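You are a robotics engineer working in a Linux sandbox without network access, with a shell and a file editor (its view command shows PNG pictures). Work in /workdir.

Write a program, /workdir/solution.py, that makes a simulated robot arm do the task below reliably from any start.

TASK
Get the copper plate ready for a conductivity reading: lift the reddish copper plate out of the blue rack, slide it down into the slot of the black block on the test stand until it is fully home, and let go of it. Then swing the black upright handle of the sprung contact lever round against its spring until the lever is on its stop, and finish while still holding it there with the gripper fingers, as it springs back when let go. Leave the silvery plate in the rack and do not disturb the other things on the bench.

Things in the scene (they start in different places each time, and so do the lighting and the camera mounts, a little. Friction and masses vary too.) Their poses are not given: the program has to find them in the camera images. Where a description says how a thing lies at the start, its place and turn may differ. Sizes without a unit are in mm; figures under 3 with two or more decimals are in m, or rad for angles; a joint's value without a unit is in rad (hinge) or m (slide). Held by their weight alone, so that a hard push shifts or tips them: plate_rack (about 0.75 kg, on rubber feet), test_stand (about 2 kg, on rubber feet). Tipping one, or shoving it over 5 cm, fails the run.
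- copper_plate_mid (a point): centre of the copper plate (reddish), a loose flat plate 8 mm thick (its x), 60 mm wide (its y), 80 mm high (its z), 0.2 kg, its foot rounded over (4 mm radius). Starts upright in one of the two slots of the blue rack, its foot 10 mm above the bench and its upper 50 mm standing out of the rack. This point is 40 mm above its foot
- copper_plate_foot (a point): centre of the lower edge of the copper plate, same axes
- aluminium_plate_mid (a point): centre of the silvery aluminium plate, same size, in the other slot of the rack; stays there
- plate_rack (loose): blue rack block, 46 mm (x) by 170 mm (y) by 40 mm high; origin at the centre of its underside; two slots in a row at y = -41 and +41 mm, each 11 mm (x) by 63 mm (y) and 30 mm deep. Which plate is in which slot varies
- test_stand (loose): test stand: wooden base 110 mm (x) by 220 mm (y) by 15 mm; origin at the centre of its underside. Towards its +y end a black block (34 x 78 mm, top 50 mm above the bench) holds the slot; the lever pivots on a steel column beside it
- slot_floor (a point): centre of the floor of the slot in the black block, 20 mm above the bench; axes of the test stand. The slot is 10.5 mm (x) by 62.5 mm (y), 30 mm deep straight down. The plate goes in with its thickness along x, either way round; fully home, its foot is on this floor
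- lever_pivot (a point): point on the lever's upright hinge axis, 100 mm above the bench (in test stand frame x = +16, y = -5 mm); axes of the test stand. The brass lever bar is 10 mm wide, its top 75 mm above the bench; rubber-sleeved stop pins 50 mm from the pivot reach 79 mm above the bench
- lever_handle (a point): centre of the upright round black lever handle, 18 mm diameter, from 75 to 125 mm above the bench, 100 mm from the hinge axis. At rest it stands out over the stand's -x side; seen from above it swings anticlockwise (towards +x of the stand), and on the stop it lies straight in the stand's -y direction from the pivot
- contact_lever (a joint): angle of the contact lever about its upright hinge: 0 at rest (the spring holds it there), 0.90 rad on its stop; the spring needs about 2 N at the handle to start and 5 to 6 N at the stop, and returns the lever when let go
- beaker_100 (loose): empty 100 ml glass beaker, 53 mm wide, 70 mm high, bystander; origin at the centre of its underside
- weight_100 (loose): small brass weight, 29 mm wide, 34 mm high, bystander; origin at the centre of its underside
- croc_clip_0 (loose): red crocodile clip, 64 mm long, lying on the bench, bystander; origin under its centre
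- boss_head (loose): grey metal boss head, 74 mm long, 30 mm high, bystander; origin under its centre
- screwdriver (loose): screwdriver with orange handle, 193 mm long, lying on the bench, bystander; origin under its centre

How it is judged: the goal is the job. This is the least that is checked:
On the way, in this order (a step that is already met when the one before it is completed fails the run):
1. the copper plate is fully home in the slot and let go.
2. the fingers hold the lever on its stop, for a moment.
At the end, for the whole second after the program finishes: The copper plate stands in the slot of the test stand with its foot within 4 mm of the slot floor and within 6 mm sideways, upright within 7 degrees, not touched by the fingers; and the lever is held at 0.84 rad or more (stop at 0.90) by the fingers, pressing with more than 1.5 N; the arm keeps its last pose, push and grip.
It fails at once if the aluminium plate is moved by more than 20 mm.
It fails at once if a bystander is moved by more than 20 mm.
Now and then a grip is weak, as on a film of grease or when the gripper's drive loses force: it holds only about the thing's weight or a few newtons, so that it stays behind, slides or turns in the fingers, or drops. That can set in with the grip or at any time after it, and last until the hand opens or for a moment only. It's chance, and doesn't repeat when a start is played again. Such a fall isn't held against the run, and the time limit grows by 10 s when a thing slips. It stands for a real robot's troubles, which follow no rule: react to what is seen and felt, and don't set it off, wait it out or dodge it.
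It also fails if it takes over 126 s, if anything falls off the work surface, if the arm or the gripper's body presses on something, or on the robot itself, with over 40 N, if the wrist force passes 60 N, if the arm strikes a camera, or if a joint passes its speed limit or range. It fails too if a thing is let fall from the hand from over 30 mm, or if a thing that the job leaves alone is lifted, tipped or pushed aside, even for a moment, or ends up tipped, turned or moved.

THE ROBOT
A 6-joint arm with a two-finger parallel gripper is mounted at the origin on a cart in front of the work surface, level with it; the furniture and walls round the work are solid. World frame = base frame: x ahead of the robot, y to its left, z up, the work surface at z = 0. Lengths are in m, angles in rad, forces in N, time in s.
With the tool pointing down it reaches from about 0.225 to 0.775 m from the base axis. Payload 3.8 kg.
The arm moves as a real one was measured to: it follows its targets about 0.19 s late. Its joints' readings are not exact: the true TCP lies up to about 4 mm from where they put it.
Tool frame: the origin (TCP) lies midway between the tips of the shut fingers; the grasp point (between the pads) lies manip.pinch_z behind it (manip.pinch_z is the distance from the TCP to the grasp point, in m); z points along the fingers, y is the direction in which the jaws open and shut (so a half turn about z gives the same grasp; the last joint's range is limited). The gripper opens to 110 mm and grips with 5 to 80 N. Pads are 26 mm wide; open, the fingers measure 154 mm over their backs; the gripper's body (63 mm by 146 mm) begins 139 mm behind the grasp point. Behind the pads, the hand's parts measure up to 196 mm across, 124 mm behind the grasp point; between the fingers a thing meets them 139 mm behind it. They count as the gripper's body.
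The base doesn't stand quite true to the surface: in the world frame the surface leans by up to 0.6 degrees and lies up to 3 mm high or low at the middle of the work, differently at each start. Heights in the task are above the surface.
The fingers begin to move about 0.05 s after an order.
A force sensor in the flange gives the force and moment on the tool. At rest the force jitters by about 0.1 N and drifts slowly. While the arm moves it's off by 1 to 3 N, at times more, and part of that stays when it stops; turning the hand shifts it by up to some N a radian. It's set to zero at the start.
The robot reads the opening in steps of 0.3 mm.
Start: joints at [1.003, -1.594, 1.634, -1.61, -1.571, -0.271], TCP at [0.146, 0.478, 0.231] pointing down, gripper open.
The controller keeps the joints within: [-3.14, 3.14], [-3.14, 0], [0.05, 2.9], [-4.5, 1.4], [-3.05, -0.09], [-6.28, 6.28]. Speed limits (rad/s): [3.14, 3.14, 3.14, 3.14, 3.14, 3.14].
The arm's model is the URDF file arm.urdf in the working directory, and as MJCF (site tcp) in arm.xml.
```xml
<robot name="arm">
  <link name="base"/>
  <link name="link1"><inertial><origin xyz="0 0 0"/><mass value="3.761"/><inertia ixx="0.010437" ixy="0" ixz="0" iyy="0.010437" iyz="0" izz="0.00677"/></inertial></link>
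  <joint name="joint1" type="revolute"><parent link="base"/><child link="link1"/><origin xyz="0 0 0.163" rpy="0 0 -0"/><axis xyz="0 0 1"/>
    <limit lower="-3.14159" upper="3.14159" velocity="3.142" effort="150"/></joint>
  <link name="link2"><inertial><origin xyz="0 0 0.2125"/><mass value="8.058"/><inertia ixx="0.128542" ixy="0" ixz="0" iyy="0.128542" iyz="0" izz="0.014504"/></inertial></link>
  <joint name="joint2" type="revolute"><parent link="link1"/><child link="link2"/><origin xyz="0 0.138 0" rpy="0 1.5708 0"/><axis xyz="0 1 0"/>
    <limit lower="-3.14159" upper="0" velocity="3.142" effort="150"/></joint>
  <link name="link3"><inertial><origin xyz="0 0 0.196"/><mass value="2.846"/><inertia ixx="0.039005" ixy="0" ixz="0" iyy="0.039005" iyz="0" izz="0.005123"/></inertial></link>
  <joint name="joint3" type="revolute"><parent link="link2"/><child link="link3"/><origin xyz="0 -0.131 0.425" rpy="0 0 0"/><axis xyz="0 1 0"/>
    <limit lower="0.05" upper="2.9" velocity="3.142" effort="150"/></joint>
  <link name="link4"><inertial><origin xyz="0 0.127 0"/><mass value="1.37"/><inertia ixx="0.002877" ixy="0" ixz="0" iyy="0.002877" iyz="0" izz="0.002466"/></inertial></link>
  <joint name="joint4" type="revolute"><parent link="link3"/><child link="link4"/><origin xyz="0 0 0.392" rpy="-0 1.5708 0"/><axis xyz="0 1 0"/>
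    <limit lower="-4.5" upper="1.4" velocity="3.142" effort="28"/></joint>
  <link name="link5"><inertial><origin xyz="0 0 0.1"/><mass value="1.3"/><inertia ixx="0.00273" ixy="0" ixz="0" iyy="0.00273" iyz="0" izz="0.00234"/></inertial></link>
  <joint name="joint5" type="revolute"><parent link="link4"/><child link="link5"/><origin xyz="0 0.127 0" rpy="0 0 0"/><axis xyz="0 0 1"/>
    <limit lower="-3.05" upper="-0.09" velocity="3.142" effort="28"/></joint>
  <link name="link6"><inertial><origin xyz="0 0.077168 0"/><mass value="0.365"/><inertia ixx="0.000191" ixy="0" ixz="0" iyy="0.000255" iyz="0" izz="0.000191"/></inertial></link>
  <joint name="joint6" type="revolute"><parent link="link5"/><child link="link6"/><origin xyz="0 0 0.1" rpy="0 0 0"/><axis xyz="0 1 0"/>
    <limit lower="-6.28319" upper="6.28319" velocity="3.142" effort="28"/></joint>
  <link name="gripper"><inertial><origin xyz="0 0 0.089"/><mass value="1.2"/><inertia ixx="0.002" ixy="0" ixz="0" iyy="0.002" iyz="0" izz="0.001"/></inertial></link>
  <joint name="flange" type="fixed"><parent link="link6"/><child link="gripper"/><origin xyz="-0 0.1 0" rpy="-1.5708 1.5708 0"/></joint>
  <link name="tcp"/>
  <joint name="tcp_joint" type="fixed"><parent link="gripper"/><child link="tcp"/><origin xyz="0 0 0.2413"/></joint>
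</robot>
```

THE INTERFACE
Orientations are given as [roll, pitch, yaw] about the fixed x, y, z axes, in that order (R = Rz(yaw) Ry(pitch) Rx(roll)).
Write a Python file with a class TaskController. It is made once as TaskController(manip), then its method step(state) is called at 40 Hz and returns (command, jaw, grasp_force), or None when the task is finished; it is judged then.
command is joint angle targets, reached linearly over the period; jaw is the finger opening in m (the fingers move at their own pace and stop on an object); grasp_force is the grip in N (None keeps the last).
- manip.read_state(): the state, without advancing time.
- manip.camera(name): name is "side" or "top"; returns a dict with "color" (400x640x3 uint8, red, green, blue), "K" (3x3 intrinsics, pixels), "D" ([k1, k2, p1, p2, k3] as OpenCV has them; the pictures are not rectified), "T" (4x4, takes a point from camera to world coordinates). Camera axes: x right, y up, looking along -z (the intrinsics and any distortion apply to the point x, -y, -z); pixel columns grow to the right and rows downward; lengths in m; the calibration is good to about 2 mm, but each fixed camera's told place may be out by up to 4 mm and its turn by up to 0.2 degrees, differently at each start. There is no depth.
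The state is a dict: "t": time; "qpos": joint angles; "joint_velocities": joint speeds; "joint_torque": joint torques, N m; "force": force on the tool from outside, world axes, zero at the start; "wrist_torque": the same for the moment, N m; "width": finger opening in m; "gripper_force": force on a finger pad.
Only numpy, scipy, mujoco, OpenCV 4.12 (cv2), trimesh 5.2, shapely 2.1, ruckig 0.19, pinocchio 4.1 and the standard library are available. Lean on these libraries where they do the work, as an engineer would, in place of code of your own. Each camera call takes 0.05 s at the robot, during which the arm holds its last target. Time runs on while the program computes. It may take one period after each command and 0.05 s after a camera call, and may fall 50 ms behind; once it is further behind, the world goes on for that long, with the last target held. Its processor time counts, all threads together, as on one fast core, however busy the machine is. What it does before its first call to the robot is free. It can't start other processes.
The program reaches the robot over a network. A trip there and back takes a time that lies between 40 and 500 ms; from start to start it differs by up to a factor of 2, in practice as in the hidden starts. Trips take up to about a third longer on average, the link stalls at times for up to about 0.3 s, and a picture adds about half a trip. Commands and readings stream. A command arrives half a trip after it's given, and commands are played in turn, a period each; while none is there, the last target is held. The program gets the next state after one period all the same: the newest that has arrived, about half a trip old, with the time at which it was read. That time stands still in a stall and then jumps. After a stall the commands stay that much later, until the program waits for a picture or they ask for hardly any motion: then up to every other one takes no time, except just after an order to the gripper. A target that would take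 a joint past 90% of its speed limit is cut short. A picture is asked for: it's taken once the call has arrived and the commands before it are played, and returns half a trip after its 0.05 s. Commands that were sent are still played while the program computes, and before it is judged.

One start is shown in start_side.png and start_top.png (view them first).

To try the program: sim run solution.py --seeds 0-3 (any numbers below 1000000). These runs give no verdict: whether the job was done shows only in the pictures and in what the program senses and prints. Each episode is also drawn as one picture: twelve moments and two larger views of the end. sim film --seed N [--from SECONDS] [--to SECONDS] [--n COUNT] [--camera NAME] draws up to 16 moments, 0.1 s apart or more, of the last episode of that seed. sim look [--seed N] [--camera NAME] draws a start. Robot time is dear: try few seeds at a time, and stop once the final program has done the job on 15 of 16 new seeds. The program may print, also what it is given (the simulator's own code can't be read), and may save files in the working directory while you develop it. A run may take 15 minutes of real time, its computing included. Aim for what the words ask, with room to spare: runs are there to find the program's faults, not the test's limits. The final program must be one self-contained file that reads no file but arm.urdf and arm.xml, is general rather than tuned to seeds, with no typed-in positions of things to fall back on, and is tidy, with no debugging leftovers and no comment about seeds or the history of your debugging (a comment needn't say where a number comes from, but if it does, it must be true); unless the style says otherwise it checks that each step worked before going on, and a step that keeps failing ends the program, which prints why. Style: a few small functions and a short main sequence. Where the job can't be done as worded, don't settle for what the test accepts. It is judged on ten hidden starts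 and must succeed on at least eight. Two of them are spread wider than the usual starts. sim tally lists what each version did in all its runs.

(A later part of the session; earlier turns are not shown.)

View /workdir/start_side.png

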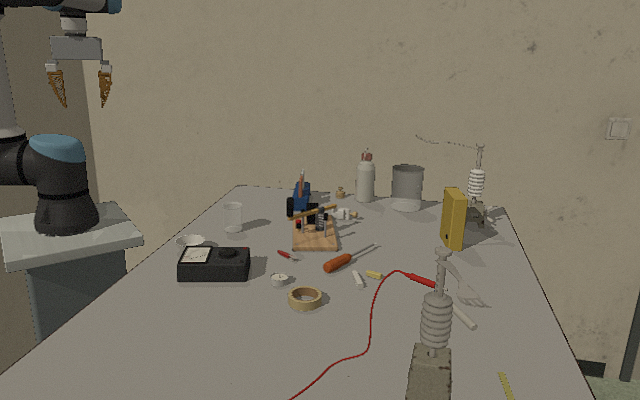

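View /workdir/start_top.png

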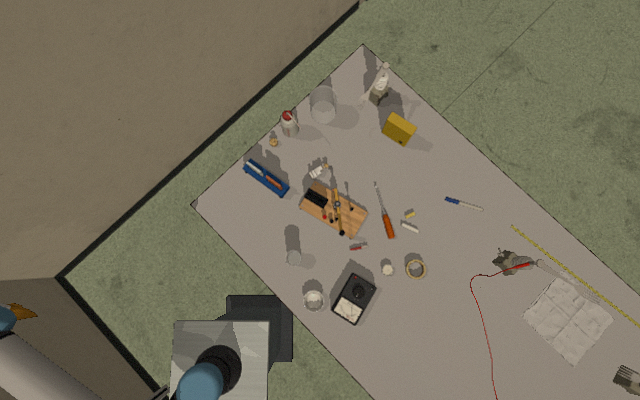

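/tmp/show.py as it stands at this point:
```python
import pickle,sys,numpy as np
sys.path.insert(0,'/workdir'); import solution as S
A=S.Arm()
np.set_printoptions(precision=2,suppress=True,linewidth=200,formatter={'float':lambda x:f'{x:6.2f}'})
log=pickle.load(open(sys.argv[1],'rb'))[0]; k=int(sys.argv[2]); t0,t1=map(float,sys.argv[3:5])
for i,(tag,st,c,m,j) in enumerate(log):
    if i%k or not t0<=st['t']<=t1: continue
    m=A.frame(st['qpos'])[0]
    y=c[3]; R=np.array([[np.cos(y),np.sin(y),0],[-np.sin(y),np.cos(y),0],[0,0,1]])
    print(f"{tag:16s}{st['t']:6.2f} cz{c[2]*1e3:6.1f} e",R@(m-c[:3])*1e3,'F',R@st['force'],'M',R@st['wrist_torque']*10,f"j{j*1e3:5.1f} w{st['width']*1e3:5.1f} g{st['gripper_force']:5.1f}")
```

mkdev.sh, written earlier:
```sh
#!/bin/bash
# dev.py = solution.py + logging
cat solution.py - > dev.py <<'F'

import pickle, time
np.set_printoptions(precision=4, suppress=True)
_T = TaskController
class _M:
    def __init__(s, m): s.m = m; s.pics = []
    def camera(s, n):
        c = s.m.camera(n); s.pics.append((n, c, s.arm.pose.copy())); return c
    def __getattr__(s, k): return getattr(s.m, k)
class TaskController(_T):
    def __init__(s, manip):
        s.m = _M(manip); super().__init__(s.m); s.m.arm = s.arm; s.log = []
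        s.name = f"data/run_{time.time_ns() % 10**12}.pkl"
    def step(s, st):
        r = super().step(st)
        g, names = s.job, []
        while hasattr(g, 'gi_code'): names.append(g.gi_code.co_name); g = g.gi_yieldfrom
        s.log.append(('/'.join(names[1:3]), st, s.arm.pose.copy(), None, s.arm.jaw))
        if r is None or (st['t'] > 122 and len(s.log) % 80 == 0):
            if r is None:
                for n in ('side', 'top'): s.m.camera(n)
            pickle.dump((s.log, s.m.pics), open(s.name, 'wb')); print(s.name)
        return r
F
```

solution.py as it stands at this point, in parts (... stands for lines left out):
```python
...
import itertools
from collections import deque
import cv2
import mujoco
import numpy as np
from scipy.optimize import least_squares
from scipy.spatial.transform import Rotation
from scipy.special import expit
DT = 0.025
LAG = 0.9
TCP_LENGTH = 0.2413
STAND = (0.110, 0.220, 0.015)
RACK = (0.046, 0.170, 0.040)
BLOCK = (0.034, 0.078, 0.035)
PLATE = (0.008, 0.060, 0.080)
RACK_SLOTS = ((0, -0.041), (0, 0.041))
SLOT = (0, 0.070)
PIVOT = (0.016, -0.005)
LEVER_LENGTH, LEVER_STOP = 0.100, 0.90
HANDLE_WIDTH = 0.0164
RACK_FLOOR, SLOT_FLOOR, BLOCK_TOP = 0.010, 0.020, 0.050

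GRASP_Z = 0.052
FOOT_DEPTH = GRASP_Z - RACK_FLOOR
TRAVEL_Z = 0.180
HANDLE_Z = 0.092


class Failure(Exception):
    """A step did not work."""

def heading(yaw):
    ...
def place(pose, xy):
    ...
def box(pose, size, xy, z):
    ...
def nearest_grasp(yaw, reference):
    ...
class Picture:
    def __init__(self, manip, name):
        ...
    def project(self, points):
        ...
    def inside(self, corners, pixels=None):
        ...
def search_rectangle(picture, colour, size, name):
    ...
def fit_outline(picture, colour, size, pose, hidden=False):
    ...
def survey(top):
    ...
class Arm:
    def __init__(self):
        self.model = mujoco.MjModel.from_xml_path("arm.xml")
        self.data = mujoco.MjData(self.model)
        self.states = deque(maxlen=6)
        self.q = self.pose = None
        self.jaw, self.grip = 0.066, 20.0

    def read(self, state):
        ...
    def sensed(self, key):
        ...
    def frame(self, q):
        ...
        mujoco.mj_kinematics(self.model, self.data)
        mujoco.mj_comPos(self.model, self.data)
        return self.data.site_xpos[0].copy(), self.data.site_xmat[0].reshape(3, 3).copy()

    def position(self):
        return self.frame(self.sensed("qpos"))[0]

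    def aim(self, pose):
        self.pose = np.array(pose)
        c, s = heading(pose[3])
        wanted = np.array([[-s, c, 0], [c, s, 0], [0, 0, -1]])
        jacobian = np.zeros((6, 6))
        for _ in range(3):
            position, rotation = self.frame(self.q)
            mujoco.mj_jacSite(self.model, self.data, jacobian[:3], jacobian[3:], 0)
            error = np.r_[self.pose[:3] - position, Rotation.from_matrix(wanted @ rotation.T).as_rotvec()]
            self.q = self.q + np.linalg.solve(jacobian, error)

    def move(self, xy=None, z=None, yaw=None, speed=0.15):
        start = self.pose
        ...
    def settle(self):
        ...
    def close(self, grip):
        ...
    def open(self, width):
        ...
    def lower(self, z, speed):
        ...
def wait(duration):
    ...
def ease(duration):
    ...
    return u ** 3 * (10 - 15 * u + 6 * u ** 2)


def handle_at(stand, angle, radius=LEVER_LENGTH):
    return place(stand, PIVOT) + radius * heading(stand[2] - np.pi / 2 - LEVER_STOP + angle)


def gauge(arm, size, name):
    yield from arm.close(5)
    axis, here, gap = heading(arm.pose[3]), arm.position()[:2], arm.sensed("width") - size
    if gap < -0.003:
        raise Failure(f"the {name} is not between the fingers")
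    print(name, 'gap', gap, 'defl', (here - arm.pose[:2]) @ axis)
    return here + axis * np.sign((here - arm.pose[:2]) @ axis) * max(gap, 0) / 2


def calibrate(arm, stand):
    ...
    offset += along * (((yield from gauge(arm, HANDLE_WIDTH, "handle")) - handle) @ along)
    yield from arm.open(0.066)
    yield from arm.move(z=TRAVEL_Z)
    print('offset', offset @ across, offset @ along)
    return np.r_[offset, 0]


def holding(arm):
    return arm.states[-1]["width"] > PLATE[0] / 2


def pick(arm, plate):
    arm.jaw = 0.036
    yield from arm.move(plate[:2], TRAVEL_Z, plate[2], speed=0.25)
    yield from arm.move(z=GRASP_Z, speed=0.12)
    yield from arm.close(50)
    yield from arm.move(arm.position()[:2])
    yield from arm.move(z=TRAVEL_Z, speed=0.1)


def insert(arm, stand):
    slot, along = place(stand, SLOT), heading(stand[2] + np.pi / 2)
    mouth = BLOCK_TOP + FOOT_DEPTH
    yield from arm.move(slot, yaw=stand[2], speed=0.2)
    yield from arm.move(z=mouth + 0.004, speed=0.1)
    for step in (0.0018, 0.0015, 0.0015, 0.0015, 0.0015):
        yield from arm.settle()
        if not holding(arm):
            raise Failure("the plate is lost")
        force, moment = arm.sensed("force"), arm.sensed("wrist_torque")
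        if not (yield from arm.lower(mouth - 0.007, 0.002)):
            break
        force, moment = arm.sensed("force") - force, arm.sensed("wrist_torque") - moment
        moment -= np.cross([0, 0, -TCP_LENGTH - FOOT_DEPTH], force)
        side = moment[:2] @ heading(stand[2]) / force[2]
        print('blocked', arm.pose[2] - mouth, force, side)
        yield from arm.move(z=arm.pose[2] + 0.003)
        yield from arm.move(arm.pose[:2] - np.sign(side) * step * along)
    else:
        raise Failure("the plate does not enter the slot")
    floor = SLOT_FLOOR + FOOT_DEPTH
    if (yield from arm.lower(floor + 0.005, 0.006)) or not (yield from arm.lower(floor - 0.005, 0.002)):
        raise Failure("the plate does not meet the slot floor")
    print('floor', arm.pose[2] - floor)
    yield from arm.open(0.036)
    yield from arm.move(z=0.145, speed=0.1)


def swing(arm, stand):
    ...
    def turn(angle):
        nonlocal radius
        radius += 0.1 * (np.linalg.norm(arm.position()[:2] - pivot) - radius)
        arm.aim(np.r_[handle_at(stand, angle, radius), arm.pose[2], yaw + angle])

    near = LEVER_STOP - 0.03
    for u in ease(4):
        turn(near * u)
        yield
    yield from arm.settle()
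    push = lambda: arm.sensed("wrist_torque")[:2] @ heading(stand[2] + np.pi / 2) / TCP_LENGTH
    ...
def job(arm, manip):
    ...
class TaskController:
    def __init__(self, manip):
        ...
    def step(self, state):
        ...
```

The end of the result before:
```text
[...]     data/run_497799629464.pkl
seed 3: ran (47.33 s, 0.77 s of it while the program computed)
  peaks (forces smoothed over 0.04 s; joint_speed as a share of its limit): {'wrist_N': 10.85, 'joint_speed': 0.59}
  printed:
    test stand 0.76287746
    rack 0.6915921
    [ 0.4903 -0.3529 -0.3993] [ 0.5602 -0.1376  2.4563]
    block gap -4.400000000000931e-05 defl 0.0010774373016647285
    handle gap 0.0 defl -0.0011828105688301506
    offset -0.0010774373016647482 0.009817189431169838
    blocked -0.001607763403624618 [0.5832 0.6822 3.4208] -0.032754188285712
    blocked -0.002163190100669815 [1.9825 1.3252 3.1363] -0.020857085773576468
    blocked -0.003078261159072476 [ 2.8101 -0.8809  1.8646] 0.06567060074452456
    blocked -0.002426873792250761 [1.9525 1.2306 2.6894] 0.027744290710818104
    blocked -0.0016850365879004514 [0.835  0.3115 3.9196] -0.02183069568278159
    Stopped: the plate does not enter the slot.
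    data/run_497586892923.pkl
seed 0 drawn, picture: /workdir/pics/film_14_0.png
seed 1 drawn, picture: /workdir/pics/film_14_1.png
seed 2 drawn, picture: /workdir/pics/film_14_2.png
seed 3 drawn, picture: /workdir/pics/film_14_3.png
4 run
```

```bash
cd /workdir; python3 /tmp/show.py data/run_497856413226.pkl 4 6.5 25 | cut -c1-150; python3 /tmp/show.py data/run_497586892923.pkl 4 12.5 15.5
```

View /workdir/pics/film_14_1.png

```text
calibrate/gauge   6.57 cz  35.0 e [ -0.58  -0.13   0.13] F [ -5.55  -1.04  -1.74] M [ -0.64  17.46   0.04] j  0.0 w 33.5 g  5.0
calibrate/gauge   6.67 cz  35.0 e [ -0.57  -0.12   0.12] F [ -5.55  -0.89  -1.78] M [ -0.64  17.58   0.04] j  0.0 w 33.5 g  5.0
calibrate/gauge   6.78 cz  35.0 e [ -0.58  -0.12   0.13] F [ -5.56  -0.96  -1.59] M [ -0.63  17.46  -0.02] j  0.0 w 33.5 g  5.0
calibrate/gauge   6.87 cz  35.0 e [ -0.58  -0.11   0.13] F [ -5.49  -0.96  -1.73] M [ -0.70  17.46   0.05] j  0.0 w 33.5 g  5.0
calibrate/open    6.97 cz  35.0 e [ -0.58  -0.11   0.11] F [ -5.61  -0.93  -1.52] M [ -0.71  17.44   0.19] j 66.0 w 33.5 g  5.0
calibrate/open    7.06 cz  35.0 e [ -0.58  -0.13   0.12] F [ -5.41  -1.06  -1.74] M [ -0.67  17.55   0.01] j 66.0 w 33.5 g  5.0
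calibrate/open    7.17 cz  35.0 e [ -0.57  -0.11   0.13] F [ -5.53  -0.83  -1.70] M [ -0.71  17.47   0.03] j 66.0 w 33.5 g  5.0
calibrate/open    7.28 cz  35.0 e [ -0.58  -0.12   0.11] F [ -5.58  -0.85  -1.77] M [ -0.62  17.48   0.16] j 66.0 w 33.5 g  5.0
calibrate/move    7.36 cz  35.3 e [ -0.58  -0.12  -0.21] F [ -5.43  -0.83  -1.57] M [ -0.72  17.38   0.12] j 66.0 w 33.5 g  5.0
calibrate/move    7.46 cz  42.0 e [ -0.05  -0.03  -6.97] F [ -0.04  -0.79   0.32] M [ -0.09   0.00   0.01] j 66.0 w 50.5 g  0.0
calibrate/move    7.58 cz  60.0 e [ -0.01  -0.02 -25.00] F [ -0.04  -0.90   0.19] M [  0.09   0.15  -0.12] j 66.0 w 64.6 g  0.0
calibrate/move    7.67 cz  86.4 e [ -0.01  -0.02 -51.44] F [ -0.02  -0.88   0.13] M [  0.11   0.20  -0.11] j 66.0 w 65.9 g  0.0
calibrate/move    7.78 cz 113.9 e [  0.00  -0.01 -78.95] F [ -0.06  -1.05   0.10] M [  0.08   0.16  -0.14] j 66.0 w 65.9 g  0.0
calibrate/move    7.88 cz 134.6 e [  0.05  -0.03 -99.45] F [ -0.22  -1.02  -0.38] M [  0.01   0.21  -0.03] j 66.0 w 65.9 g  0.0
calibrate/move    7.97 cz 144.0 e [  0.17  -0.12 -106.26] F [ -1.09  -1.17  -0.72] M [  0.04   0.19   0.19] j 66.0 w 65.9 g  0.0
calibrate/move    8.07 cz 145.0 e [  0.23  -0.14 -97.75] F [  0.71  -1.79  -1.19] M [ -0.18   0.26   0.03] j 66.0 w 65.9 g  0.0
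calibrate/move    8.17 cz 145.0 e [ -0.28  -0.55 -81.33] F [ -1.27  -0.21  -1.53] M [ -0.00   0.32   0.14] j 66.0 w 65.9 g  0.0
calibrate/move    8.28 cz 145.0 e [ -1.84  -2.80 -55.52] F [  0.16  -0.82   0.29] M [  0.05   0.31   0.06] j 66.0 w 65.9 g  0.0
calibrate/move    8.37 cz 145.0 e [ -3.92  -8.22 -33.59] F [  0.19  -0.97   1.72] M [  0.04   0.24   0.09] j 66.0 w 65.9 g  0.0
calibrate/move    8.47 cz 145.0 e [ -5.31 -17.44 -15.43] F [ -0.61  -1.03   0.67] M [ -0.05   0.27  -0.01] j 66.0 w 65.9 g  0.0
calibrate/move    8.57 cz 145.0 e [ -3.96 -30.27  -5.33] F [ -0.66  -1.30  -0.01] M [ -0.09   0.10   0.10] j 66.0 w 65.9 g  0.0
calibrate/move    8.67 cz 145.0 e [  2.10 -45.08  -2.03] F [  0.33  -0.97  -0.12] M [ -0.32   0.09   0.15] j 66.0 w 65.9 g  0.0
calibrate/move    8.78 cz 145.0 e [ 13.99 -58.69  -0.63] F [  0.12  -1.60  -0.38] M [ -0.71  -0.05   0.07] j 66.0 w 65.9 g  0.0
calibrate/move    8.88 cz 145.0 e [ 30.50 -67.53  -0.21] F [  0.13  -0.88  -0.09] M [ -0.87  -0.29   0.17] j 66.0 w 65.9 g  0.0
calibrate/move    8.96 cz 145.0 e [ 48.92 -70.35  -0.07] F [  1.13  -0.17  -0.31] M [ -0.89  -0.32   0.06] j 66.0 w 65.9 g  0.0
calibrate/move    9.07 cz 145.0 e [ 62.95 -64.60  -0.01] F [ -0.05   0.52  -0.54] M [ -0.71  -0.44   0.07] j 66.0 w 65.9 g  0.0
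calibrate/move    9.15 cz 145.0 e [ 73.98 -57.62   0.02] F [  0.09   0.42   1.04] M [ -0.52  -0.31   0.04] j 66.0 w 65.9 g  0.0
calibrate/move    9.27 cz 145.0 e [ 73.36 -46.03   0.01] F [ -0.07   1.89  -0.72] M [ -0.44  -0.43  -0.05] j 66.0 w 65.9 g  0.0
calibrate/move    9.37 cz 145.0 e [ 67.42 -36.52   0.01] F [ -2.56   3.03   0.01] M [ -0.23  -0.01  -0.09] j 66.0 w 65.9 g  0.0
calibrate/move    9.47 cz 145.0 e [ 55.12 -27.76   0.01] F [ -1.98   5.22  -0.63] M [  0.06   0.29   0.02] j 66.0 w 65.9 g  0.0
calibrate/move    9.56 cz 145.0 e [ 43.97 -21.81   0.00] F [ -0.55   4.93   0.64] M [  0.26   0.56   0.00] j 66.0 w 65.9 g  0.0
calibrate/move    9.67 cz 141.3 e [ 29.84 -14.84   3.68] F [ -2.33   5.71  -0.22] M [  0.40   0.80  -0.03] j 66.0 w 65.9 g  0.0
calibrate/move    9.78 cz 118.5 e [ 18.12  -9.05  26.49] F [ -2.38   7.89   1.04] M [  0.60   0.80   0.28] j 66.0 w 65.9 g  0.0
calibrate/move    9.87 cz  95.7 e [ 10.58  -5.29  49.28] F [ -1.23   7.32   0.54] M [  0.57   0.89   0.32] j 66.0 w 65.9 g  0.0
calibrate/gauge   9.97 cz  92.0 e [  5.03  -2.53  52.99] F [ -1.10   8.98  -1.15] M [  0.59   0.89   0.32] j 65.0 w 65.9 g  0.0
calibrate/gauge  10.07 cz  92.0 e [  1.85  -0.92  52.98] F [ -0.77   7.91   0.19] M [  0.45   0.53   0.46] j 61.0 w 65.9 g  0.0
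calibrate/gauge  10.17 cz  92.0 e [  0.62  -0.44  52.29] F [ -0.32   8.64   2.12] M [  0.39   0.25   0.35] j 57.0 w 65.9 g  0.0
calibrate/gauge  10.25 cz  92.0 e [ -0.09  -0.47  46.33] F [ -0.58   8.41   3.11] M [  0.49   0.14   0.50] j 53.0 w 65.9 g  0.0
calibrate/gauge  10.38 cz  92.0 e [ -0.30  -0.36  24.35] F [ -0.97   8.06  -0.19] M [  0.26   0.32   0.58] j 49.0 w 65.9 g  0.0
calibrate/gauge  10.47 cz  92.0 e [  0.03  -0.00  10.63] F [ -0.73   8.44  -1.23] M [  0.19  -0.07   0.35] j 45.0 w 65.3 g  0.0
calibrate/gauge  10.57 cz  92.0 e [  0.11   0.06   3.76] F [ -0.54   8.84  -1.14] M [  0.28   0.07   0.58] j 41.0 w 61.7 g  0.0
calibrate/gauge  10.68 cz  92.0 e [  0.04   0.03   1.20] F [ -0.97   8.94  -0.04] M [  0.30   0.25   0.58] j 37.0 w 57.4 g  0.0
calibrate/gauge  10.77 cz  92.0 e [  0.04   0.02   0.44] F [ -0.84   8.67   0.01] M [  0.32   0.05   0.62] j 33.0 w 53.8 g  0.0
calibrate/gauge  10.88 cz  92.0 e [ -0.36   0.04   0.26] F [ -5.08   8.87   0.35] M [  1.30  15.09   0.26] j 29.0 w 49.5 g  2.3
calibrate/gauge  10.96 cz  92.0 e [ -1.05   0.15   0.36] F [ -7.88   9.42  -0.71] M [  2.91  24.60   0.29] j 25.0 w 46.2 g  3.7
calibrate/gauge  11.07 cz  92.0 e [ -1.16   0.28   0.32] F [ -8.38  10.18  -0.46] M [  5.35  26.06   0.13] j 21.0 w 42.0 g  4.0
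calibrate/gauge  11.17 cz  92.0 e [ -1.20   0.34   0.30] F [ -8.69  10.20  -0.41] M [  6.43  26.41   0.15] j 17.0 w 37.7 g  4.0
calibrate/gauge  11.27 cz  92.0 e [ -1.23   0.35   0.31] F [ -8.62  10.61  -0.55] M [  6.88  26.45   0.04] j 13.0 w 33.8 g  4.0
calibrate/gauge  11.37 cz  92.0 e [ -1.23   0.37   0.30] F [ -8.61  10.54  -0.37] M [  7.13  26.63   0.12] j  9.0 w 29.8 g  4.0
calibrate/gauge  11.47 cz  92.0 e [ -1.24   0.38   0.31] F [ -8.66  10.61  -0.42] M [  7.04  25.60   0.21] j  5.0 w 25.6 g  3.9
calibrate/gauge  11.57 cz  92.0 e [ -1.23   0.37   0.31] F [ -8.58  10.47  -0.35] M [  7.04  25.53   0.23] j  1.0 w 21.6 g  3.9
calibrate/gauge  11.68 cz  92.0 e [ -1.24   0.38   0.29] F [ -8.67  10.43  -0.38] M [  7.10  25.58   0.32] j  0.0 w 17.4 g  3.8
calibrate/gauge  11.76 cz  92.0 e [ -1.10   0.36   0.27] F [ -7.56  10.47  -0.08] M [  7.23  23.15   0.25] j  0.0 w 16.4 g  5.0
calibrate/gauge  11.88 cz  92.0 e [ -1.10   0.35   0.28] F [ -7.68  10.55  -0.26] M [  7.34  23.28   0.22] j  0.0 w 16.4 g  5.0
calibrate/gauge  11.96 cz  92.0 e [ -1.09   0.35   0.28] F [ -7.71  10.67  -0.15] M [  7.17  23.22   0.36] j  0.0 w 16.4 g  5.0
calibrate/gauge  12.05 cz  92.0 e [ -1.12   0.34   0.31] F [ -7.79  10.71  -0.21] M [  7.20  23.23   0.38] j  0.0 w 16.4 g  5.0
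calibrate/gauge  12.17 cz  92.0 e [ -1.10   0.36   0.28] F [ -7.84  10.67  -0.29] M [  7.33  23.12   0.21] j  0.0 w 16.4 g  5.0
calibrate/gauge  12.28 cz  92.0 e [ -1.09   0.35   0.28] F [ -7.81  10.54  -0.31] M [  7.38  23.21   0.27] j  0.0 w 16.4 g  5.0
calibrate/gauge  12.38 cz  92.0 e [ -1.09   0.35   0.28] F [ -7.79  10.57  -0.31] M [  7.19  23.27   0.30] j  0.0 w 16.4 g  5.0
calibrate/gauge  12.46 cz  92.0 e [ -1.11   0.36   0.27] F [ -7.87  10.73  -0.18] M [  7.36  23.17   0.30] j  0.0 w 16.4 g  5.0
calibrate/open   12.57 cz  92.0 e [ -1.10   0.36   0.28] F [ -7.75  10.53  -0.16] M [  7.36  23.26   0.30] j 66.0 w 16.4 g  5.0
calibrate/open   12.68 cz  92.0 e [ -1.10   0.34   0.29] F [ -7.62  10.43  -0.10] M [  7.36  23.12   0.24] j 66.0 w 16.4 g  5.0
calibrate/open   12.78 cz  92.0 e [ -1.11   0.35   0.29] F [ -7.63  10.59  -0.25] M [  7.23  23.18   0.15] j 66.0 w 16.4 g  5.0
calibrate/open   12.87 cz  92.0 e [ -1.10   0.34   0.28] F [ -7.74  10.68  -0.16] M [  7.16  23.25   0.32] j 66.0 w 16.4 g  5.0
calibrate/move   12.97 cz  93.6 e [ -1.05   0.32  -1.30] F [ -4.45   9.86   0.47] M [  5.13  11.02   0.42] j 66.0 w 18.0 g  1.5
calibrate/move   13.07 cz 106.9 e [ -0.08   0.06 -14.87] F [ -0.49   8.85   0.29] M [  0.26  -0.00   0.64] j 66.0 w 48.9 g  0.0
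calibrate/move   13.18 cz 132.4 e [  0.01   0.00 -40.44] F [ -0.87   8.78   0.14] M [  0.28   0.13   0.62] j 66.0 w 64.0 g  0.0
calibrate/move   13.28 cz 159.6 e [  0.01   0.01 -67.60] F [ -1.00   8.95   0.18] M [  0.31   0.06   0.54] j 66.0 w 65.6 g  0.0
calibrate/move   13.38 cz 176.5 e [  0.00   0.01 -84.49] F [ -0.72   8.81   0.28] M [  0.33   0.04   0.53] j 66.0 w 65.9 g  0.0
calibrate/move   13.47 cz 180.0 e [  0.08   0.07 -87.45] F [ -0.92   9.03  -0.42] M [  0.36   0.07   0.55] j 66.0 w 65.9 g  0.0
pick/move        13.57 cz 180.0 e [ -0.72   0.47 -81.86] F [ -1.22   9.11  -1.68] M [  0.23   0.09   0.63] j 36.0 w 65.9 g  0.0
pick/move        13.66 cz 180.0 e [ -6.57   2.17 -69.79] F [ -0.48   7.49  -1.23] M [  0.30   0.09   0.53] j 36.0 w 65.9 g  0.0
pick/move        13.77 cz 180.0 e [-20.29   6.79 -45.90] F [ -0.47   7.39  -0.45] M [  0.08   0.19   0.50] j 36.0 w 65.9 g  0.0
pick/move        13.87 cz 180.0 e [-41.61  17.31 -23.72] F [  0.32   7.80   0.57] M [  0.18   0.24   0.57] j 36.0 w 65.9 g  0.0
pick/move        13.97 cz 180.0 e [-67.99  37.00  -9.45] F [  2.21   8.93   1.23] M [  0.31  -0.08   0.42] j 36.0 w 64.3 g  0.0
pick/move        14.07 cz 180.0 e [-94.85  68.09  -3.35] F [  1.84   8.97   0.65] M [  0.59   0.39   0.44] j 36.0 w 41.7 g  0.0
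pick/move        14.18 cz 180.0 e [-115.34 109.39  -1.12] F [  2.78   7.89   1.12] M [  1.31   0.99   0.53] j 36.0 w 36.4 g  0.0
pick/move        14.27 cz 180.0 e [-123.86 155.89  -0.53] F [  3.26   9.04   0.42] M [  1.78   1.09   0.54] j 36.0 w 36.1 g  0.0
pick/move        14.38 cz 180.0 e [-116.80 196.84  -0.21] F [  4.35   8.80   1.10] M [  2.28   1.05   0.44] j 36.0 w 36.1 g  0.0
pick/move        14.47 cz 180.0 e [-99.02 226.00  -0.08] F [  7.63   6.96  -0.56] M [  2.35   0.69   0.37] j 36.0 w 36.1 g  0.0
pick/move        14.57 cz 180.0 e [-77.30 240.26  -0.02] F [  6.54   6.49  -1.39] M [  2.11   0.55   0.42] j 36.0 w 36.1 g  0.0
pick/move        14.67 cz 180.0 e [-56.17 233.36   0.02] F [  3.95   5.08   0.54] M [  1.36   0.20   0.22] j 36.0 w 36.1 g  0.0
pick/move        14.77 cz 180.0 e [-40.27 209.67   0.06] F [  3.88   3.66  -1.37] M [  0.79   0.22   0.14] j 36.0 w 36.1 g  0.0
pick/move        14.88 cz 180.0 e [-29.18 170.15   0.11] F [  2.13   4.59   2.22] M [ -0.14   0.03  -0.02] j 36.0 w 36.1 g  0.0
pick/move        14.97 cz 180.0 e [-21.80 128.76   0.09] F [  2.59   3.29   0.52] M [ -0.99  -0.08   0.08] j 36.0 w 36.1 g  0.0
pick/move        15.06 cz 179.6 e [-16.48  95.59   0.47] F [  2.56   0.95   0.91] M [ -1.52  -0.06  -0.02] j 36.0 w 36.1 g  0.0
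pick/move        15.18 cz 175.5 e [ -9.97  56.39   4.63] F [  1.71   1.98  -1.25] M [ -2.06  -0.37  -0.02] j 36.0 w 36.1 g  0.0
pick/move        15.28 cz 165.1 e [ -5.64  31.30  14.98] F [  2.70   0.33  -0.67] M [ -2.31  -0.32  -0.03] j 36.0 w 36.1 g  0.0
pick/move        15.35 cz 148.5 e [ -3.29  18.10  31.66] F [  0.10   0.98   0.25] M [ -2.12  -0.27   0.02] j 36.0 w 36.1 g  0.0
pick/move        15.47 cz 127.4 e [ -1.14   6.33  52.66] F [  1.20   1.85  -0.33] M [ -1.49  -0.22  -0.07] j 36.0 w 36.1 g  0.0
pick/move        15.57 cz 104.6 e [ -0.41   2.27  75.17] F [  1.32   1.58  -0.25] M [ -0.56  -0.09  -0.07] j 36.0 w 36.1 g  0.0
pick/move        15.68 cz  83.5 e [ -0.26   0.70  94.30] F [  1.50   1.63   0.64] M [ -0.16   0.08  -0.09] j 36.0 w 36.1 g  0.0
pick/move        15.78 cz  66.9 e [ -0.29   0.20 104.86] F [  0.91   1.39  -0.55] M [ -0.11  -0.02  -0.14] j 36.0 w 36.1 g  0.0
pick/move        15.85 cz  56.5 e [ -0.35   0.03 107.07] F [  1.29   1.80   1.58] M [  0.02  -0.03  -0.07] j 36.0 w 36.1 g  0.0
pick/move        15.97 cz  52.4 e [ -0.52  -0.09  90.86] F [  0.41   2.41   1.07] M [  0.03  -0.04  -0.07] j 36.0 w 36.1 g  0.0
pick/close       16.07 cz  52.0 e [ -0.52  -0.11  73.22] F [  1.28   2.70  -1.25] M [  0.04  -0.02   0.02] j 35.0 w 36.1 g  0.0
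pick/close       16.18 cz  52.0 e [ -0.54  -0.10  51.08] F [  3.03   1.23   0.51] M [  0.09   0.24  -0.14] j 31.0 w 36.1 g  0.0
pick/close       16.27 cz  52.0 e [ -0.38  -0.08  31.95] F [  1.17   0.19  -0.65] M [ -0.04   0.14  -0.24] j 27.0 w 36.1 g  0.0
pick/close       16.38 cz  52.0 e [ -0.13  -0.03  16.86] F [  0.83   1.78  -0.20] M [ -0.07   0.11  -0.00] j 23.0 w 36.1 g  0.0
pick/close       16.48 cz  52.0 e [  0.06   0.01   7.30] F [  1.65   1.94  -1.55] M [  0.04   0.14  -0.06] j 19.0 w 36.1 g  0.0
pick/close       16.57 cz  52.0 e [  0.05   0.01   2.95] F [  1.29   1.95  -0.55] M [  0.10   0.18  -0.08] j 15.0 w 35.1 g  0.0
pick/close       16.67 cz  52.0 e [  0.07   0.01   1.00] F [  1.13   1.85   0.27] M [  0.24   0.03  -0.14] j 11.0 w 31.5 g  0.0
pick/close       16.77 cz  52.0 e [  0.02  -0.00   0.36] F [  1.05   1.88   0.36] M [  0.07   0.23  -0.03] j  7.0 w 27.6 g  0.0
pick/close       16.86 cz  52.0 e [ -0.01  -0.01   0.15] F [  1.12   1.62   0.17] M [  0.16   0.05  -0.08] j  3.0 w 23.6 g  0.0
pick/close       16.97 cz  52.0 e [ -0.21   0.01   0.16] F [ -0.55   1.78   0.31] M [ -0.04   6.14  -0.07] j  0.0 w 19.4 g  1.0
pick/close       17.07 cz  52.0 e [ -0.70   0.01   0.38] F [ -4.04   1.54   1.07] M [ -0.79  17.18  -0.08] j  0.0 w 15.1 g  2.6
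pick/close       17.18 cz  52.0 e [ -0.96  -0.00   0.58] F [ -3.41   0.92  -1.69] M [ -0.79  15.23   0.08] j  0.0 w 11.2 g  3.2
pick/close       17.27 cz  52.0 e [ -0.72  -0.02   0.38] F [ -2.43   1.74   0.15] M [ -0.25  13.31   1.12] j  0.0 w  7.2 g 16.3
pick/close       17.38 cz  52.0 e [ -0.58   0.03   0.34] F [ -1.88   1.47   0.41] M [ -0.19  10.20   0.65] j  0.0 w  7.5 g 11.4
pick/close       17.47 cz  52.0 e [ -0.43   0.02   0.25] F [ -1.48   1.28   0.42] M [ -0.06   8.51   0.53] j  0.0 w  7.9 g  5.2
pick/close       17.57 cz  52.0 e [ -0.42   0.01   0.25] F [ -1.42   1.44   0.45] M [ -0.10   8.50   0.48] j  0.0 w  7.9 g  5.0
pick/close       17.67 cz  52.0 e [ -0.41   0.01   0.23] F [ -1.40   1.35   0.48] M [ -0.06   8.52   0.50] j  0.0 w  7.9 g  5.0
pick/close       17.77 cz  52.0 e [ -0.42   0.01   0.25] F [ -1.50   1.31   0.50] M [ -0.04   8.49   0.51] j  0.0 w  7.9 g  5.0
pick/move        17.87 cz  52.0 e [ -0.39   0.01   0.23] F [ -1.56   1.24   0.46] M [ -0.05   8.50   0.48] j  0.0 w  7.9 g  5.0
pick/move        17.98 cz  52.0 e [ -0.26   0.01   0.26] F [ -1.49   1.39   0.56] M [ -0.10   8.52   0.52] j  0.0 w  7.9 g  5.0
pick/move        18.07 cz  52.0 e [ -0.02   0.00   0.22] F [ -1.40   1.27   0.57] M [ -0.10   8.39   0.58] j  0.0 w  7.9 g  5.0
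pick/move        18.18 cz  52.1 e [ -0.00  -0.00   0.16] F [ -1.57   1.45   0.43] M [ -0.05   8.49   0.53] j  0.0 w  7.9 g  5.0
pick/move        18.27 cz  53.7 e [ -0.00  -0.00  -1.51] F [ -1.56   1.33   0.39] M [ -0.10   8.45   0.45] j  0.0 w  7.9 g  5.0
pick/move        18.38 cz  59.0 e [  0.01   0.02  -6.81] F [ -1.53   1.38   0.69] M [ -0.10   8.33   0.61] j  0.0 w  7.9 g  5.0
pick/move        18.47 cz  68.8 e [ -0.05   0.01 -16.55] F [ -1.24   1.57   0.75] M [  0.06   7.59   0.61] j  0.0 w  7.9 g  5.0
pick/move        18.57 cz  82.7 e [ -0.18   0.03 -30.49] F [ -0.78   1.68   0.67] M [  0.26   6.66   0.60] j  0.0 w  7.9 g  5.0
pick/move        18.67 cz  99.7 e [ -0.26   0.07 -47.49] F [ -1.11   1.77  -0.28] M [  0.77   6.75   0.58] j  0.0 w  7.9 g  5.0
pick/move        18.75 cz 118.4 e [ -0.19   0.05 -65.66] F [ -1.25   1.63  -0.48] M [ -0.19   6.80   0.51] j  0.0 w  7.9 g  5.0
pick/move        18.88 cz 136.7 e [ -0.16   0.05 -81.06] F [ -0.92   1.82  -0.58] M [ -0.06   6.59   0.56] j  0.0 w  7.9 g  5.0
pick/move        18.97 cz 153.1 e [ -0.10   0.06 -92.19] F [ -0.33   1.44  -1.54] M [ -0.18   5.57   0.52] j  0.0 w  7.9 g  5.0
pick/move        19.07 cz 166.1 e [ -0.07   0.02 -94.56] F [  0.08   2.42  -1.62] M [ -0.03   2.76   0.34] j  0.0 w  7.5 g  5.0
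pick/move        19.17 cz 174.7 e [ -0.10   0.00 -90.79] F [  0.55   3.36  -0.78] M [  0.06   0.82   0.14] j  0.0 w  6.9 g  5.0
pick/move        19.27 cz 179.0 e [ -0.24  -0.03 -77.31] F [ -0.63   0.90  -0.64] M [ -0.16   0.12  -0.07] j  0.0 w  1.3 g  0.0
pick/move        19.38 cz 180.0 e [ -0.38  -0.09 -60.55] F [  0.43   2.54  -0.08] M [  0.03   0.15  -0.02] j  0.0 w  0.3 g  0.0
insert/move      19.47 cz 180.0 e [ -0.32  -0.67 -44.51] F [  1.15   2.26  -0.07] M [ -0.01   0.10  -0.03] j  0.0 w  0.3 g  0.0
insert/move      19.57 cz 180.0 e [  1.09  -6.42 -27.64] F [  0.86   1.24  -0.02] M [  0.01   0.07  -0.10] j  0.0 w  0.3 g  0.0
insert/move      19.67 cz 180.0 e [  4.11 -21.27 -16.36] F [  2.02   2.75   0.65] M [  0.04   0.14  -0.03] j  0.0 w  0.3 g  0.0
insert/move      19.77 cz 180.0 e [  7.32 -46.17  -7.94] F [  0.13   1.80   0.04] M [ -0.07   0.01   0.02] j  0.0 w  0.3 g  0.0
insert/move      19.88 cz 180.0 e [  8.05 -79.43  -2.94] F [  0.70   1.35  -0.16] M [  0.00   0.15  -0.06] j  0.0 w  0.3 g  0.0
insert/move      19.98 cz 180.0 e [  4.00 -116.86  -1.07] F [  1.49   1.21   0.01] M [ -0.66   0.06  -0.03] j  0.0 w  0.3 g  0.0
insert/move      20.07 cz 180.0 e [ -5.10 -151.15  -0.35] F [  2.21   0.87   0.16] M [ -1.04  -0.02  -0.22] j  0.0 w  0.3 g  0.0
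insert/move      20.18 cz 180.0 e [-16.57 -175.42  -0.12] F [  1.54  -0.90   1.22] M [ -2.19   0.27  -0.05] j  0.0 w  0.3 g  0.0
insert/move      20.27 cz 180.0 e [-25.97 -183.32  -0.01] F [  1.02  -2.35   0.20] M [ -2.38   0.30  -0.09] j  0.0 w  0.3 g  0.0
insert/move      20.37 cz 180.0 e [-30.06 -175.16  -0.01] F [  0.22   0.12   0.87] M [ -1.93   0.39  -0.12] j  0.0 w  0.3 g  0.0
insert/move      20.46 cz 180.0 e [-28.29 -152.45   0.05] F [ -1.32  -0.71  -2.42] M [ -1.29   0.40  -0.05] j  0.0 w  0.3 g  0.0
insert/move      20.57 cz 180.0 e [-21.56 -112.48   0.06] F [  0.73   1.59  -0.13] M [  0.03   0.22  -0.08] j  0.0 w  0.3 g  0.0
insert/move      20.67 cz 177.7 e [-15.87 -80.74   2.34] F [  1.48   0.49   0.73] M [  1.12   0.18   0.10] j  0.0 w  0.3 g  0.0
insert/move      20.77 cz 169.2 e [ -9.68 -47.84  10.83] F [ -0.31  -0.08  -0.11] M [  1.92  -0.15  -0.00] j  0.0 w  0.3 g  0.0
insert/move      20.87 cz 154.2 e [ -5.51 -26.55  25.77] F [  0.29   2.42  -0.56] M [  2.33  -0.22   0.03] j  0.0 w  0.3 g  0.0
insert/move      20.98 cz 135.6 e [ -2.27 -10.75  44.31] F [ -0.46   0.29   0.16] M [  2.06  -0.21   0.07] j  0.0 w  0.3 g  0.0
insert/move      21.07 cz 117.6 e [ -0.85  -3.96  62.38] F [ -0.16   0.42   0.38] M [  1.01  -0.06   0.17] j  0.0 w  0.3 g  0.0
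insert/move      21.17 cz 104.0 e [ -0.38  -1.48  75.38] F [ -0.94  -0.81  -0.16] M [  0.42   0.15   0.04] j  0.0 w  0.3 g  0.0
insert/move      21.27 cz  97.2 e [ -0.22  -0.39  78.24] F [ -0.65  -1.57   0.50] M [  0.11   0.13   0.10] j  0.0 w  0.3 g  0.0
insert/move      21.38 cz  96.0 e [ -0.30   0.01  70.54] F [ -0.34   0.38   0.82] M [ -0.04   0.08   0.17] j  0.0 w  0.3 g  0.0
insert/settle    21.48 cz  96.0 e [ -0.34   0.17  56.42] F [ -0.94  -0.87   0.25] M [  0.13   0.11   0.03] j  0.0 w  0.3 g  0.0
insert/settle    21.57 cz  96.0 e [ -0.33   0.20  39.44] F [  0.48   0.10   0.30] M [  0.13   0.25   0.11] j  0.0 w  0.3 g  0.0
insert/settle    21.68 cz  96.0 e [ -0.20   0.16  23.34] F [ -0.86  -1.12  -0.12] M [ -0.01   0.34   0.12] j  0.0 w  0.3 g  0.0
insert/settle    21.77 cz  96.0 e [ -0.02   0.01  11.13] F [ -1.55  -0.87  -0.59] M [ -0.01   0.16   0.05] j  0.0 w  0.3 g  0.0
insert/settle    21.87 cz  96.0 e [  0.08  -0.05   4.67] F [ -0.37  -0.01   0.06] M [ -0.06   0.26   0.08] j  0.0 w  0.3 g  0.0
insert/settle    21.98 cz  96.0 e [  0.05  -0.04   1.53] F [ -0.17  -0.23  -0.83] M [ -0.04   0.20   0.02] j  0.0 w  0.3 g  0.0
insert/settle    22.07 cz  96.0 e [  0.02   0.00   0.59] F [ -1.31  -0.97   0.04] M [  0.08   0.13   0.07] j  0.0 w  0.3 g  0.0
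insert/settle    22.18 cz  96.0 e [  0.01   0.00   0.19] F [ -0.68  -0.96  -0.05] M [  0.01   0.28   0.01] j  0.0 w  0.3 g  0.0
insert/settle    22.27 cz  96.0 e [ -0.01  -0.00   0.08] F [ -1.03  -0.68   0.37] M [  0.01   0.16  -0.10] j  0.0 w  0.3 g  0.0
calibrate/gauge  12.58 cz  92.0 e [ -1.16   0.29   0.15] F [-10.75   1.06  -1.04] M [  6.73  26.09   0.19] j  0.0 w 16.4 g  5.0
calibrate/gauge  12.69 cz  92.0 e [ -1.19   0.29   0.14] F [-10.62   1.19  -0.92] M [  6.77  25.98   0.27] j  0.0 w 16.4 g  5.0
calibrate/open   12.78 cz  92.0 e [ -1.18   0.29   0.14] F [-10.82   1.05  -1.06] M [  6.83  26.09   0.00] j 66.0 w 16.4 g  5.0
calibrate/open   12.90 cz  92.0 e [ -1.17   0.29   0.13] F [-10.61   1.09  -1.02] M [  6.83  26.15   0.25] j 66.0 w 16.4 g  5.0
calibrate/open   12.97 cz  92.0 e [ -1.18   0.29   0.14] F [-10.66   1.01  -0.88] M [  6.91  26.07   0.25] j 66.0 w 16.4 g  5.0
calibrate/open   13.10 cz  92.0 e [ -1.19   0.29   0.15] F [-10.78   1.16  -0.89] M [  6.74  26.16   0.32] j 66.0 w 16.4 g  5.0
calibrate/move   13.20 cz  92.1 e [ -1.16   0.28   0.09] F [-10.72   1.12  -0.84] M [  6.79  26.15   0.29] j 66.0 w 16.4 g  5.0
calibrate/move   13.30 cz  98.3 e [ -1.18   0.28  -6.21] F [-10.63   1.01  -0.88] M [  6.78  26.08   0.29] j 66.0 w 16.4 g  5.0
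calibrate/move   13.38 cz 118.6 e [ -0.82   0.20 -26.52] F [ -2.38  -2.31   0.12] M [ -0.67  -0.50   0.13] j 66.0 w 21.3 g  0.0
calibrate/move   13.50 cz 146.6 e [ -0.04   0.02 -54.64] F [ -2.84  -1.16  -0.45] M [ -0.33   0.33   0.21] j 66.0 w 58.7 g  0.0
calibrate/move   13.60 cz 169.9 e [ -0.00  -0.01 -77.86] F [ -2.84  -1.05  -0.48] M [ -0.24   0.33   0.25] j 66.0 w 65.3 g  0.0
calibrate/move   13.70 cz 179.5 e [  0.00  -0.00 -87.49] F [ -2.80  -1.19  -0.36] M [ -0.25   0.38   0.17] j 66.0 w 65.9 g  0.0
pick/move        13.79 cz 180.0 e [ -0.16   0.03 -87.99] F [ -2.85  -1.07  -0.25] M [ -0.34   0.39   0.31] j 36.0 w 65.9 g  0.0
pick/move        13.89 cz 180.0 e [ -3.85   0.78 -86.76] F [ -3.59  -0.85  -1.65] M [ -0.28   0.34   0.22] j 36.0 w 65.9 g  0.0
pick/move        13.98 cz 180.0 e [-15.63   3.72 -79.99] F [ -2.96   0.34  -2.11] M [ -0.30   0.44   0.19] j 36.0 w 65.9 g  0.0
pick/move        14.10 cz 180.0 e [-36.78  11.90 -59.46] F [ -2.74   1.13  -1.49] M [ -0.37   0.44   0.22] j 36.0 w 65.9 g  0.0
pick/move        14.19 cz 180.0 e [-63.96  30.65 -38.05] F [ -3.79  -0.51  -1.05] M [ -0.32   0.63   0.28] j 36.0 w 65.9 g  0.0
pick/move        14.30 cz 180.0 e [-89.83  63.93 -16.60] F [ -2.21  -0.24   0.95] M [ -0.14   0.57   0.22] j 36.0 w 65.9 g  0.0
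pick/move        14.39 cz 180.0 e [-105.60 110.65  -6.75] F [ -3.33   1.23   0.82] M [  0.10   0.72   0.29] j 36.0 w 54.4 g  0.0
pick/move        14.50 cz 180.0 e [-105.55 162.87  -2.20] F [ -2.55   2.06  -0.50] M [  1.02   1.03   0.24] j 36.0 w 38.0 g  0.0
pick/move        14.60 cz 180.0 e [-90.24 207.80  -0.80] F [ -3.55   3.51  -0.50] M [  2.00   1.27   0.09] j 36.0 w 36.1 g  0.0
pick/move        14.69 cz 180.0 e [-67.74 235.60  -0.35] F [ -2.35   4.28  -1.16] M [  2.57   1.15   0.19] j 36.0 w 36.1 g  0.0
pick/move        14.79 cz 180.0 e [-47.10 239.46  -0.23] F [ -2.23   3.99  -0.28] M [  2.59   1.03   0.17] j 36.0 w 36.1 g  0.0
pick/move        14.89 cz 180.0 e [-34.33 221.55  -0.04] F [ -2.58   4.64   0.40] M [  2.11   0.73   0.13] j 36.0 w 36.1 g  0.0
pick/move        14.99 cz 180.0 e [-27.69 187.91  -0.02] F [ -1.76   2.71  -1.72] M [  1.22   0.65   0.22] j 36.0 w 36.1 g  0.0
pick/move        15.10 cz 179.6 e [-21.93 144.45   0.47] F [ -1.98   1.27   2.82] M [ -0.05   0.51   0.30] j 36.0 w 36.1 g  0.0
pick/move        15.19 cz 175.5 e [-16.82 107.70   4.57] F [ -2.15  -0.32   0.89] M [ -0.82   0.37   0.17] j 36.0 w 36.1 g  0.0
pick/move        15.30 cz 165.1 e [-11.08  68.42  15.00] F [ -1.90   2.11  -0.63] M [ -1.75   0.13   0.08] j 36.0 w 36.1 g  0.0
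pick/move        15.39 cz 148.5 e [ -6.89  41.46  31.62] F [ -1.08  -2.99  -1.14] M [ -2.48  -0.11   0.20] j 36.0 w 36.1 g  0.0
pick/move        15.49 cz 127.4 e [ -3.47  20.44  52.69] F [ -1.21  -1.16   0.28] M [ -2.36  -0.17   0.17] j 36.0 w 36.1 g  0.0
```

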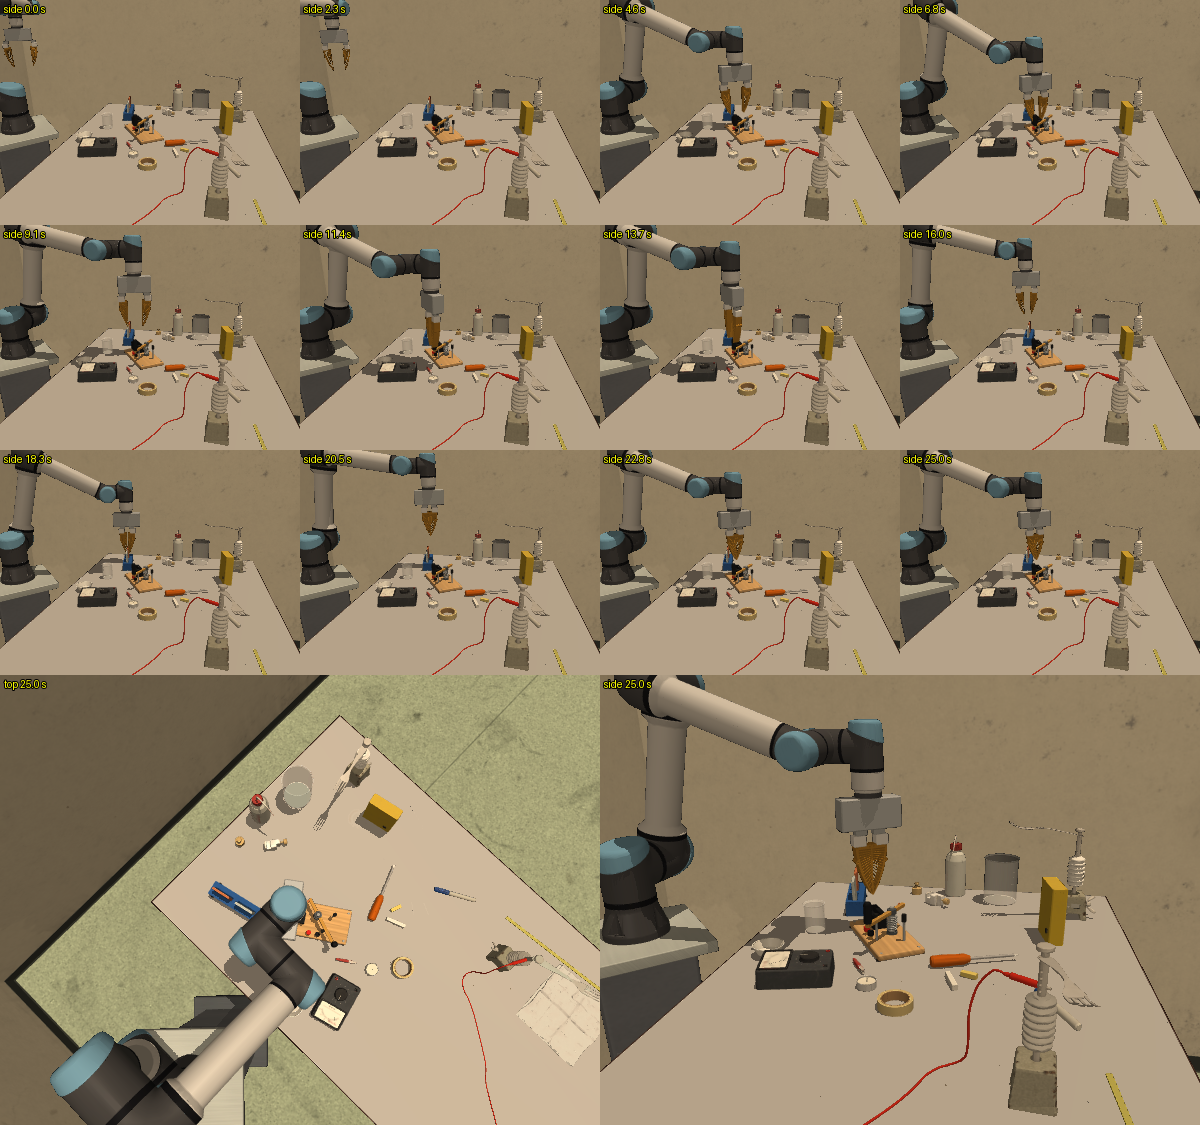

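```bash
cd /workdir; python3 - <<'E'
s=open('solution.py').read()
a=s.index("def gauge("); b=s.index("def holding(")
s=s[:a]+'''def feel_handle(arm, handle, yaw):
    """Close one pad onto the handle along `yaw`; returns how far beyond `handle` it really stands that way."""
    yield from arm.move(handle + 0.013 * heading(yaw), yaw=yaw)
    yield from arm.move(z=HANDLE_Z + 0.003)
    yield from arm.settle()
    rest = arm.push(yaw)
    for _ in range(int(8 / DT)):
        state = arm.states[-1]
        if arm.push(yaw, state) - rest > 1.0:
            break
        arm.jaw = max(arm.jaw - 0.014 * DT, HANDLE_WIDTH)
        yield
    else:
        raise Failure("the lever handle is not felt")
    beyond = (arm.frame(state["qpos"])[0][:2] - handle) @ heading(yaw) - (state["width"] - HANDLE_WIDTH) / 2
    yield from arm.open(0.070)
    return beyond


def calibrate(arm, stand):
    handle, yaws = handle_at(stand, 0), stand[2] - LEVER_STOP + np.array([-0.4, 0.4])
    yield from arm.move(handle, TRAVEL_Z, yaws[0], speed=0.35)
    beyond = []
    for yaw in yaws:
        beyond.append((yield from feel_handle(arm, handle, yaw)))
    yield from arm.move(z=TRAVEL_Z)
    offset = np.linalg.solve(heading(yaws).T, beyond)
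    print('offset', offset @ heading(stand[2]), offset @ heading(stand[2] + np.pi / 2), beyond)
    return np.r_[offset, 0]


'''+s[b:]
s=s.replace("HANDLE_WIDTH = 0.0164","HANDLE_WIDTH = 0.017").replace("0.066, 20.0","0.070, 5.0").replace("TRAVEL_Z = 0.180","TRAVEL_Z = 0.170")
s=s.replace('''    def aim(self''','''    def push(self, yaw, state=None):
        moment = self.sensed("wrist_torque") if state is None else state["wrist_torque"]
        return moment[:2] @ heading(yaw + np.pi / 2) / TCP_LENGTH

    def aim(self''')
s=s.replace('''    yield from arm.close(50)
    yield from arm.move(arm.position()[:2])
''','''    for _ in range(3):
        yield from arm.close(50)
        print('grip', arm.sensed("gripper_force"), (arm.position() - arm.pose[:3])[:2] @ heading(plate[2]))
        if arm.sensed("gripper_force") > 30:
            break
        yield from arm.open(0.03)
    yield from arm.move(arm.position()[:2])
''')
s=s.replace('''    floor = SLOT_FLOOR''','''    yield from arm.settle()
    print('in', (arm.position() - arm.pose[:3])[:2] @ heading(stand[2]))
    floor = SLOT_FLOOR''')
open('solution.py','w').write(s)
E
./mkdev.sh; sim run dev.py --seeds 1-4
```

```text
seed 1: ran (56.83 s, 0.82 s of it while the program computed)
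  peaks (forces smoothed over 0.04 s; joint_speed as a share of its limit): {'wrist_N': 9.43, 'joint_speed': 0.77}
  printed:
    test stand 0.7495388
    rack 0.6801713
    [ 0.4692 -0.3934 -0.1804] [ 0.5639 -0.1046  2.5335]
    offset 0.0026671390310168634 -0.005667173229079728 [np.float64(0.006174107719632884), np.float64(0.005057622281472454)]
    grip 49.993623028499165 -7.996100053746747e-05
    in -0.00012565496125834078
    floor 0.00035705994179396905
    stop 0.9174999999999948 0.904330099816352 0.0059773047880088415 0.10057491091472465
    end 0.9046561890515126 2.349418229975308 0.016072
    data/run_678419869595.pkl
seed 2: ran (57.58 s, 0.68 s of it while the program computed)
  peaks (forces smoothed over 0.04 s; joint_speed as a share of its limit): {'wrist_N': 9.94, 'joint_speed': 0.89}
  printed:
    test stand 0.76693195
    rack 0.6497348
    [ 0.4634 -0.4357 -0.6968] [ 0.552  -0.1325  2.1769]
    offset -0.002336182515352996 -0.004867052765212149 [np.float64(0.004064762444467381), np.float64(0.00028319635650993387)]
    grip 49.99339943243967 -0.0001075464466084855
    in -0.00015787302156307855
    floor -0.0018462201816616397
    stop 0.9177499999999947 0.9048659461280927 0.004872976461617773 0.1003343848458429
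    end 0.9055274923924086 2.382762540963882 0.015744000000000005
    data/run_678400063997.pkl
seed 3: ran (55.41 s, 0.8 s of it while the program computed)
  peaks (forces smoothed over 0.04 s; joint_speed as a share of its limit): {'wrist_N': 13.17, 'joint_speed': 0.74}
  printed:
    test stand 0.76287746
    rack 0.6915921
    [ 0.4903 -0.3529 -0.3993] [ 0.5602 -0.1376  2.4563]
    offset -0.0030129680452565593 0.0014661327814766516 [np.float64(-0.002218669665289748), np.float64(-0.003347029714474802)]
    grip 49.95830862805292 -0.00025198384994480004
    in 9.10772450011842e-05
    floor -0.0012391118950402236
    stop 0.9132499999999952 0.9027291034769596 0.002272702870972254 0.10070179469344
    end 0.9034003812647126 2.4755989846878705 0.015744000000000005
    data/run_678074487947.pkl
seed 4: ran (57.18 s, 0.95 s of it while the program computed)
  peaks (forces smoothed over 0.04 s; joint_speed as a share of its limit): {'wrist_N': 10.85, 'joint_speed': 0.89}
  printed:
    test stand 0.73283684
    rack 0.6780671
    [ 0.5383 -0.4048 -0.7046] [ 0.6322 -0.1399  2.1248]
    offset 0.004195376631371468 0.0009046325119912633 [np.float64(0.0002505922728071371), np.float64(0.0032480854429536906)]
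    grip 49.99646416726307 7.470443132021947e-05
    in -0.00016119472745118328
    floor 0.00035826364620367146
    stop 0.9169999999999948 0.9049744257816796 0.003177489634259678 0.10023275040861541
    end 0.9056480367660428 2.225911631777313 0.016072
    data/run_678454257801.pkl
seed 1 drawn, picture: /workdir/pics/film_18_1.png
seed 2 drawn, picture: /workdir/pics/film_18_2.png
seed 3 drawn, picture: /workdir/pics/film_18_3.png
seed 4 drawn, picture: /workdir/pics/film_18_4.png
4 run
```

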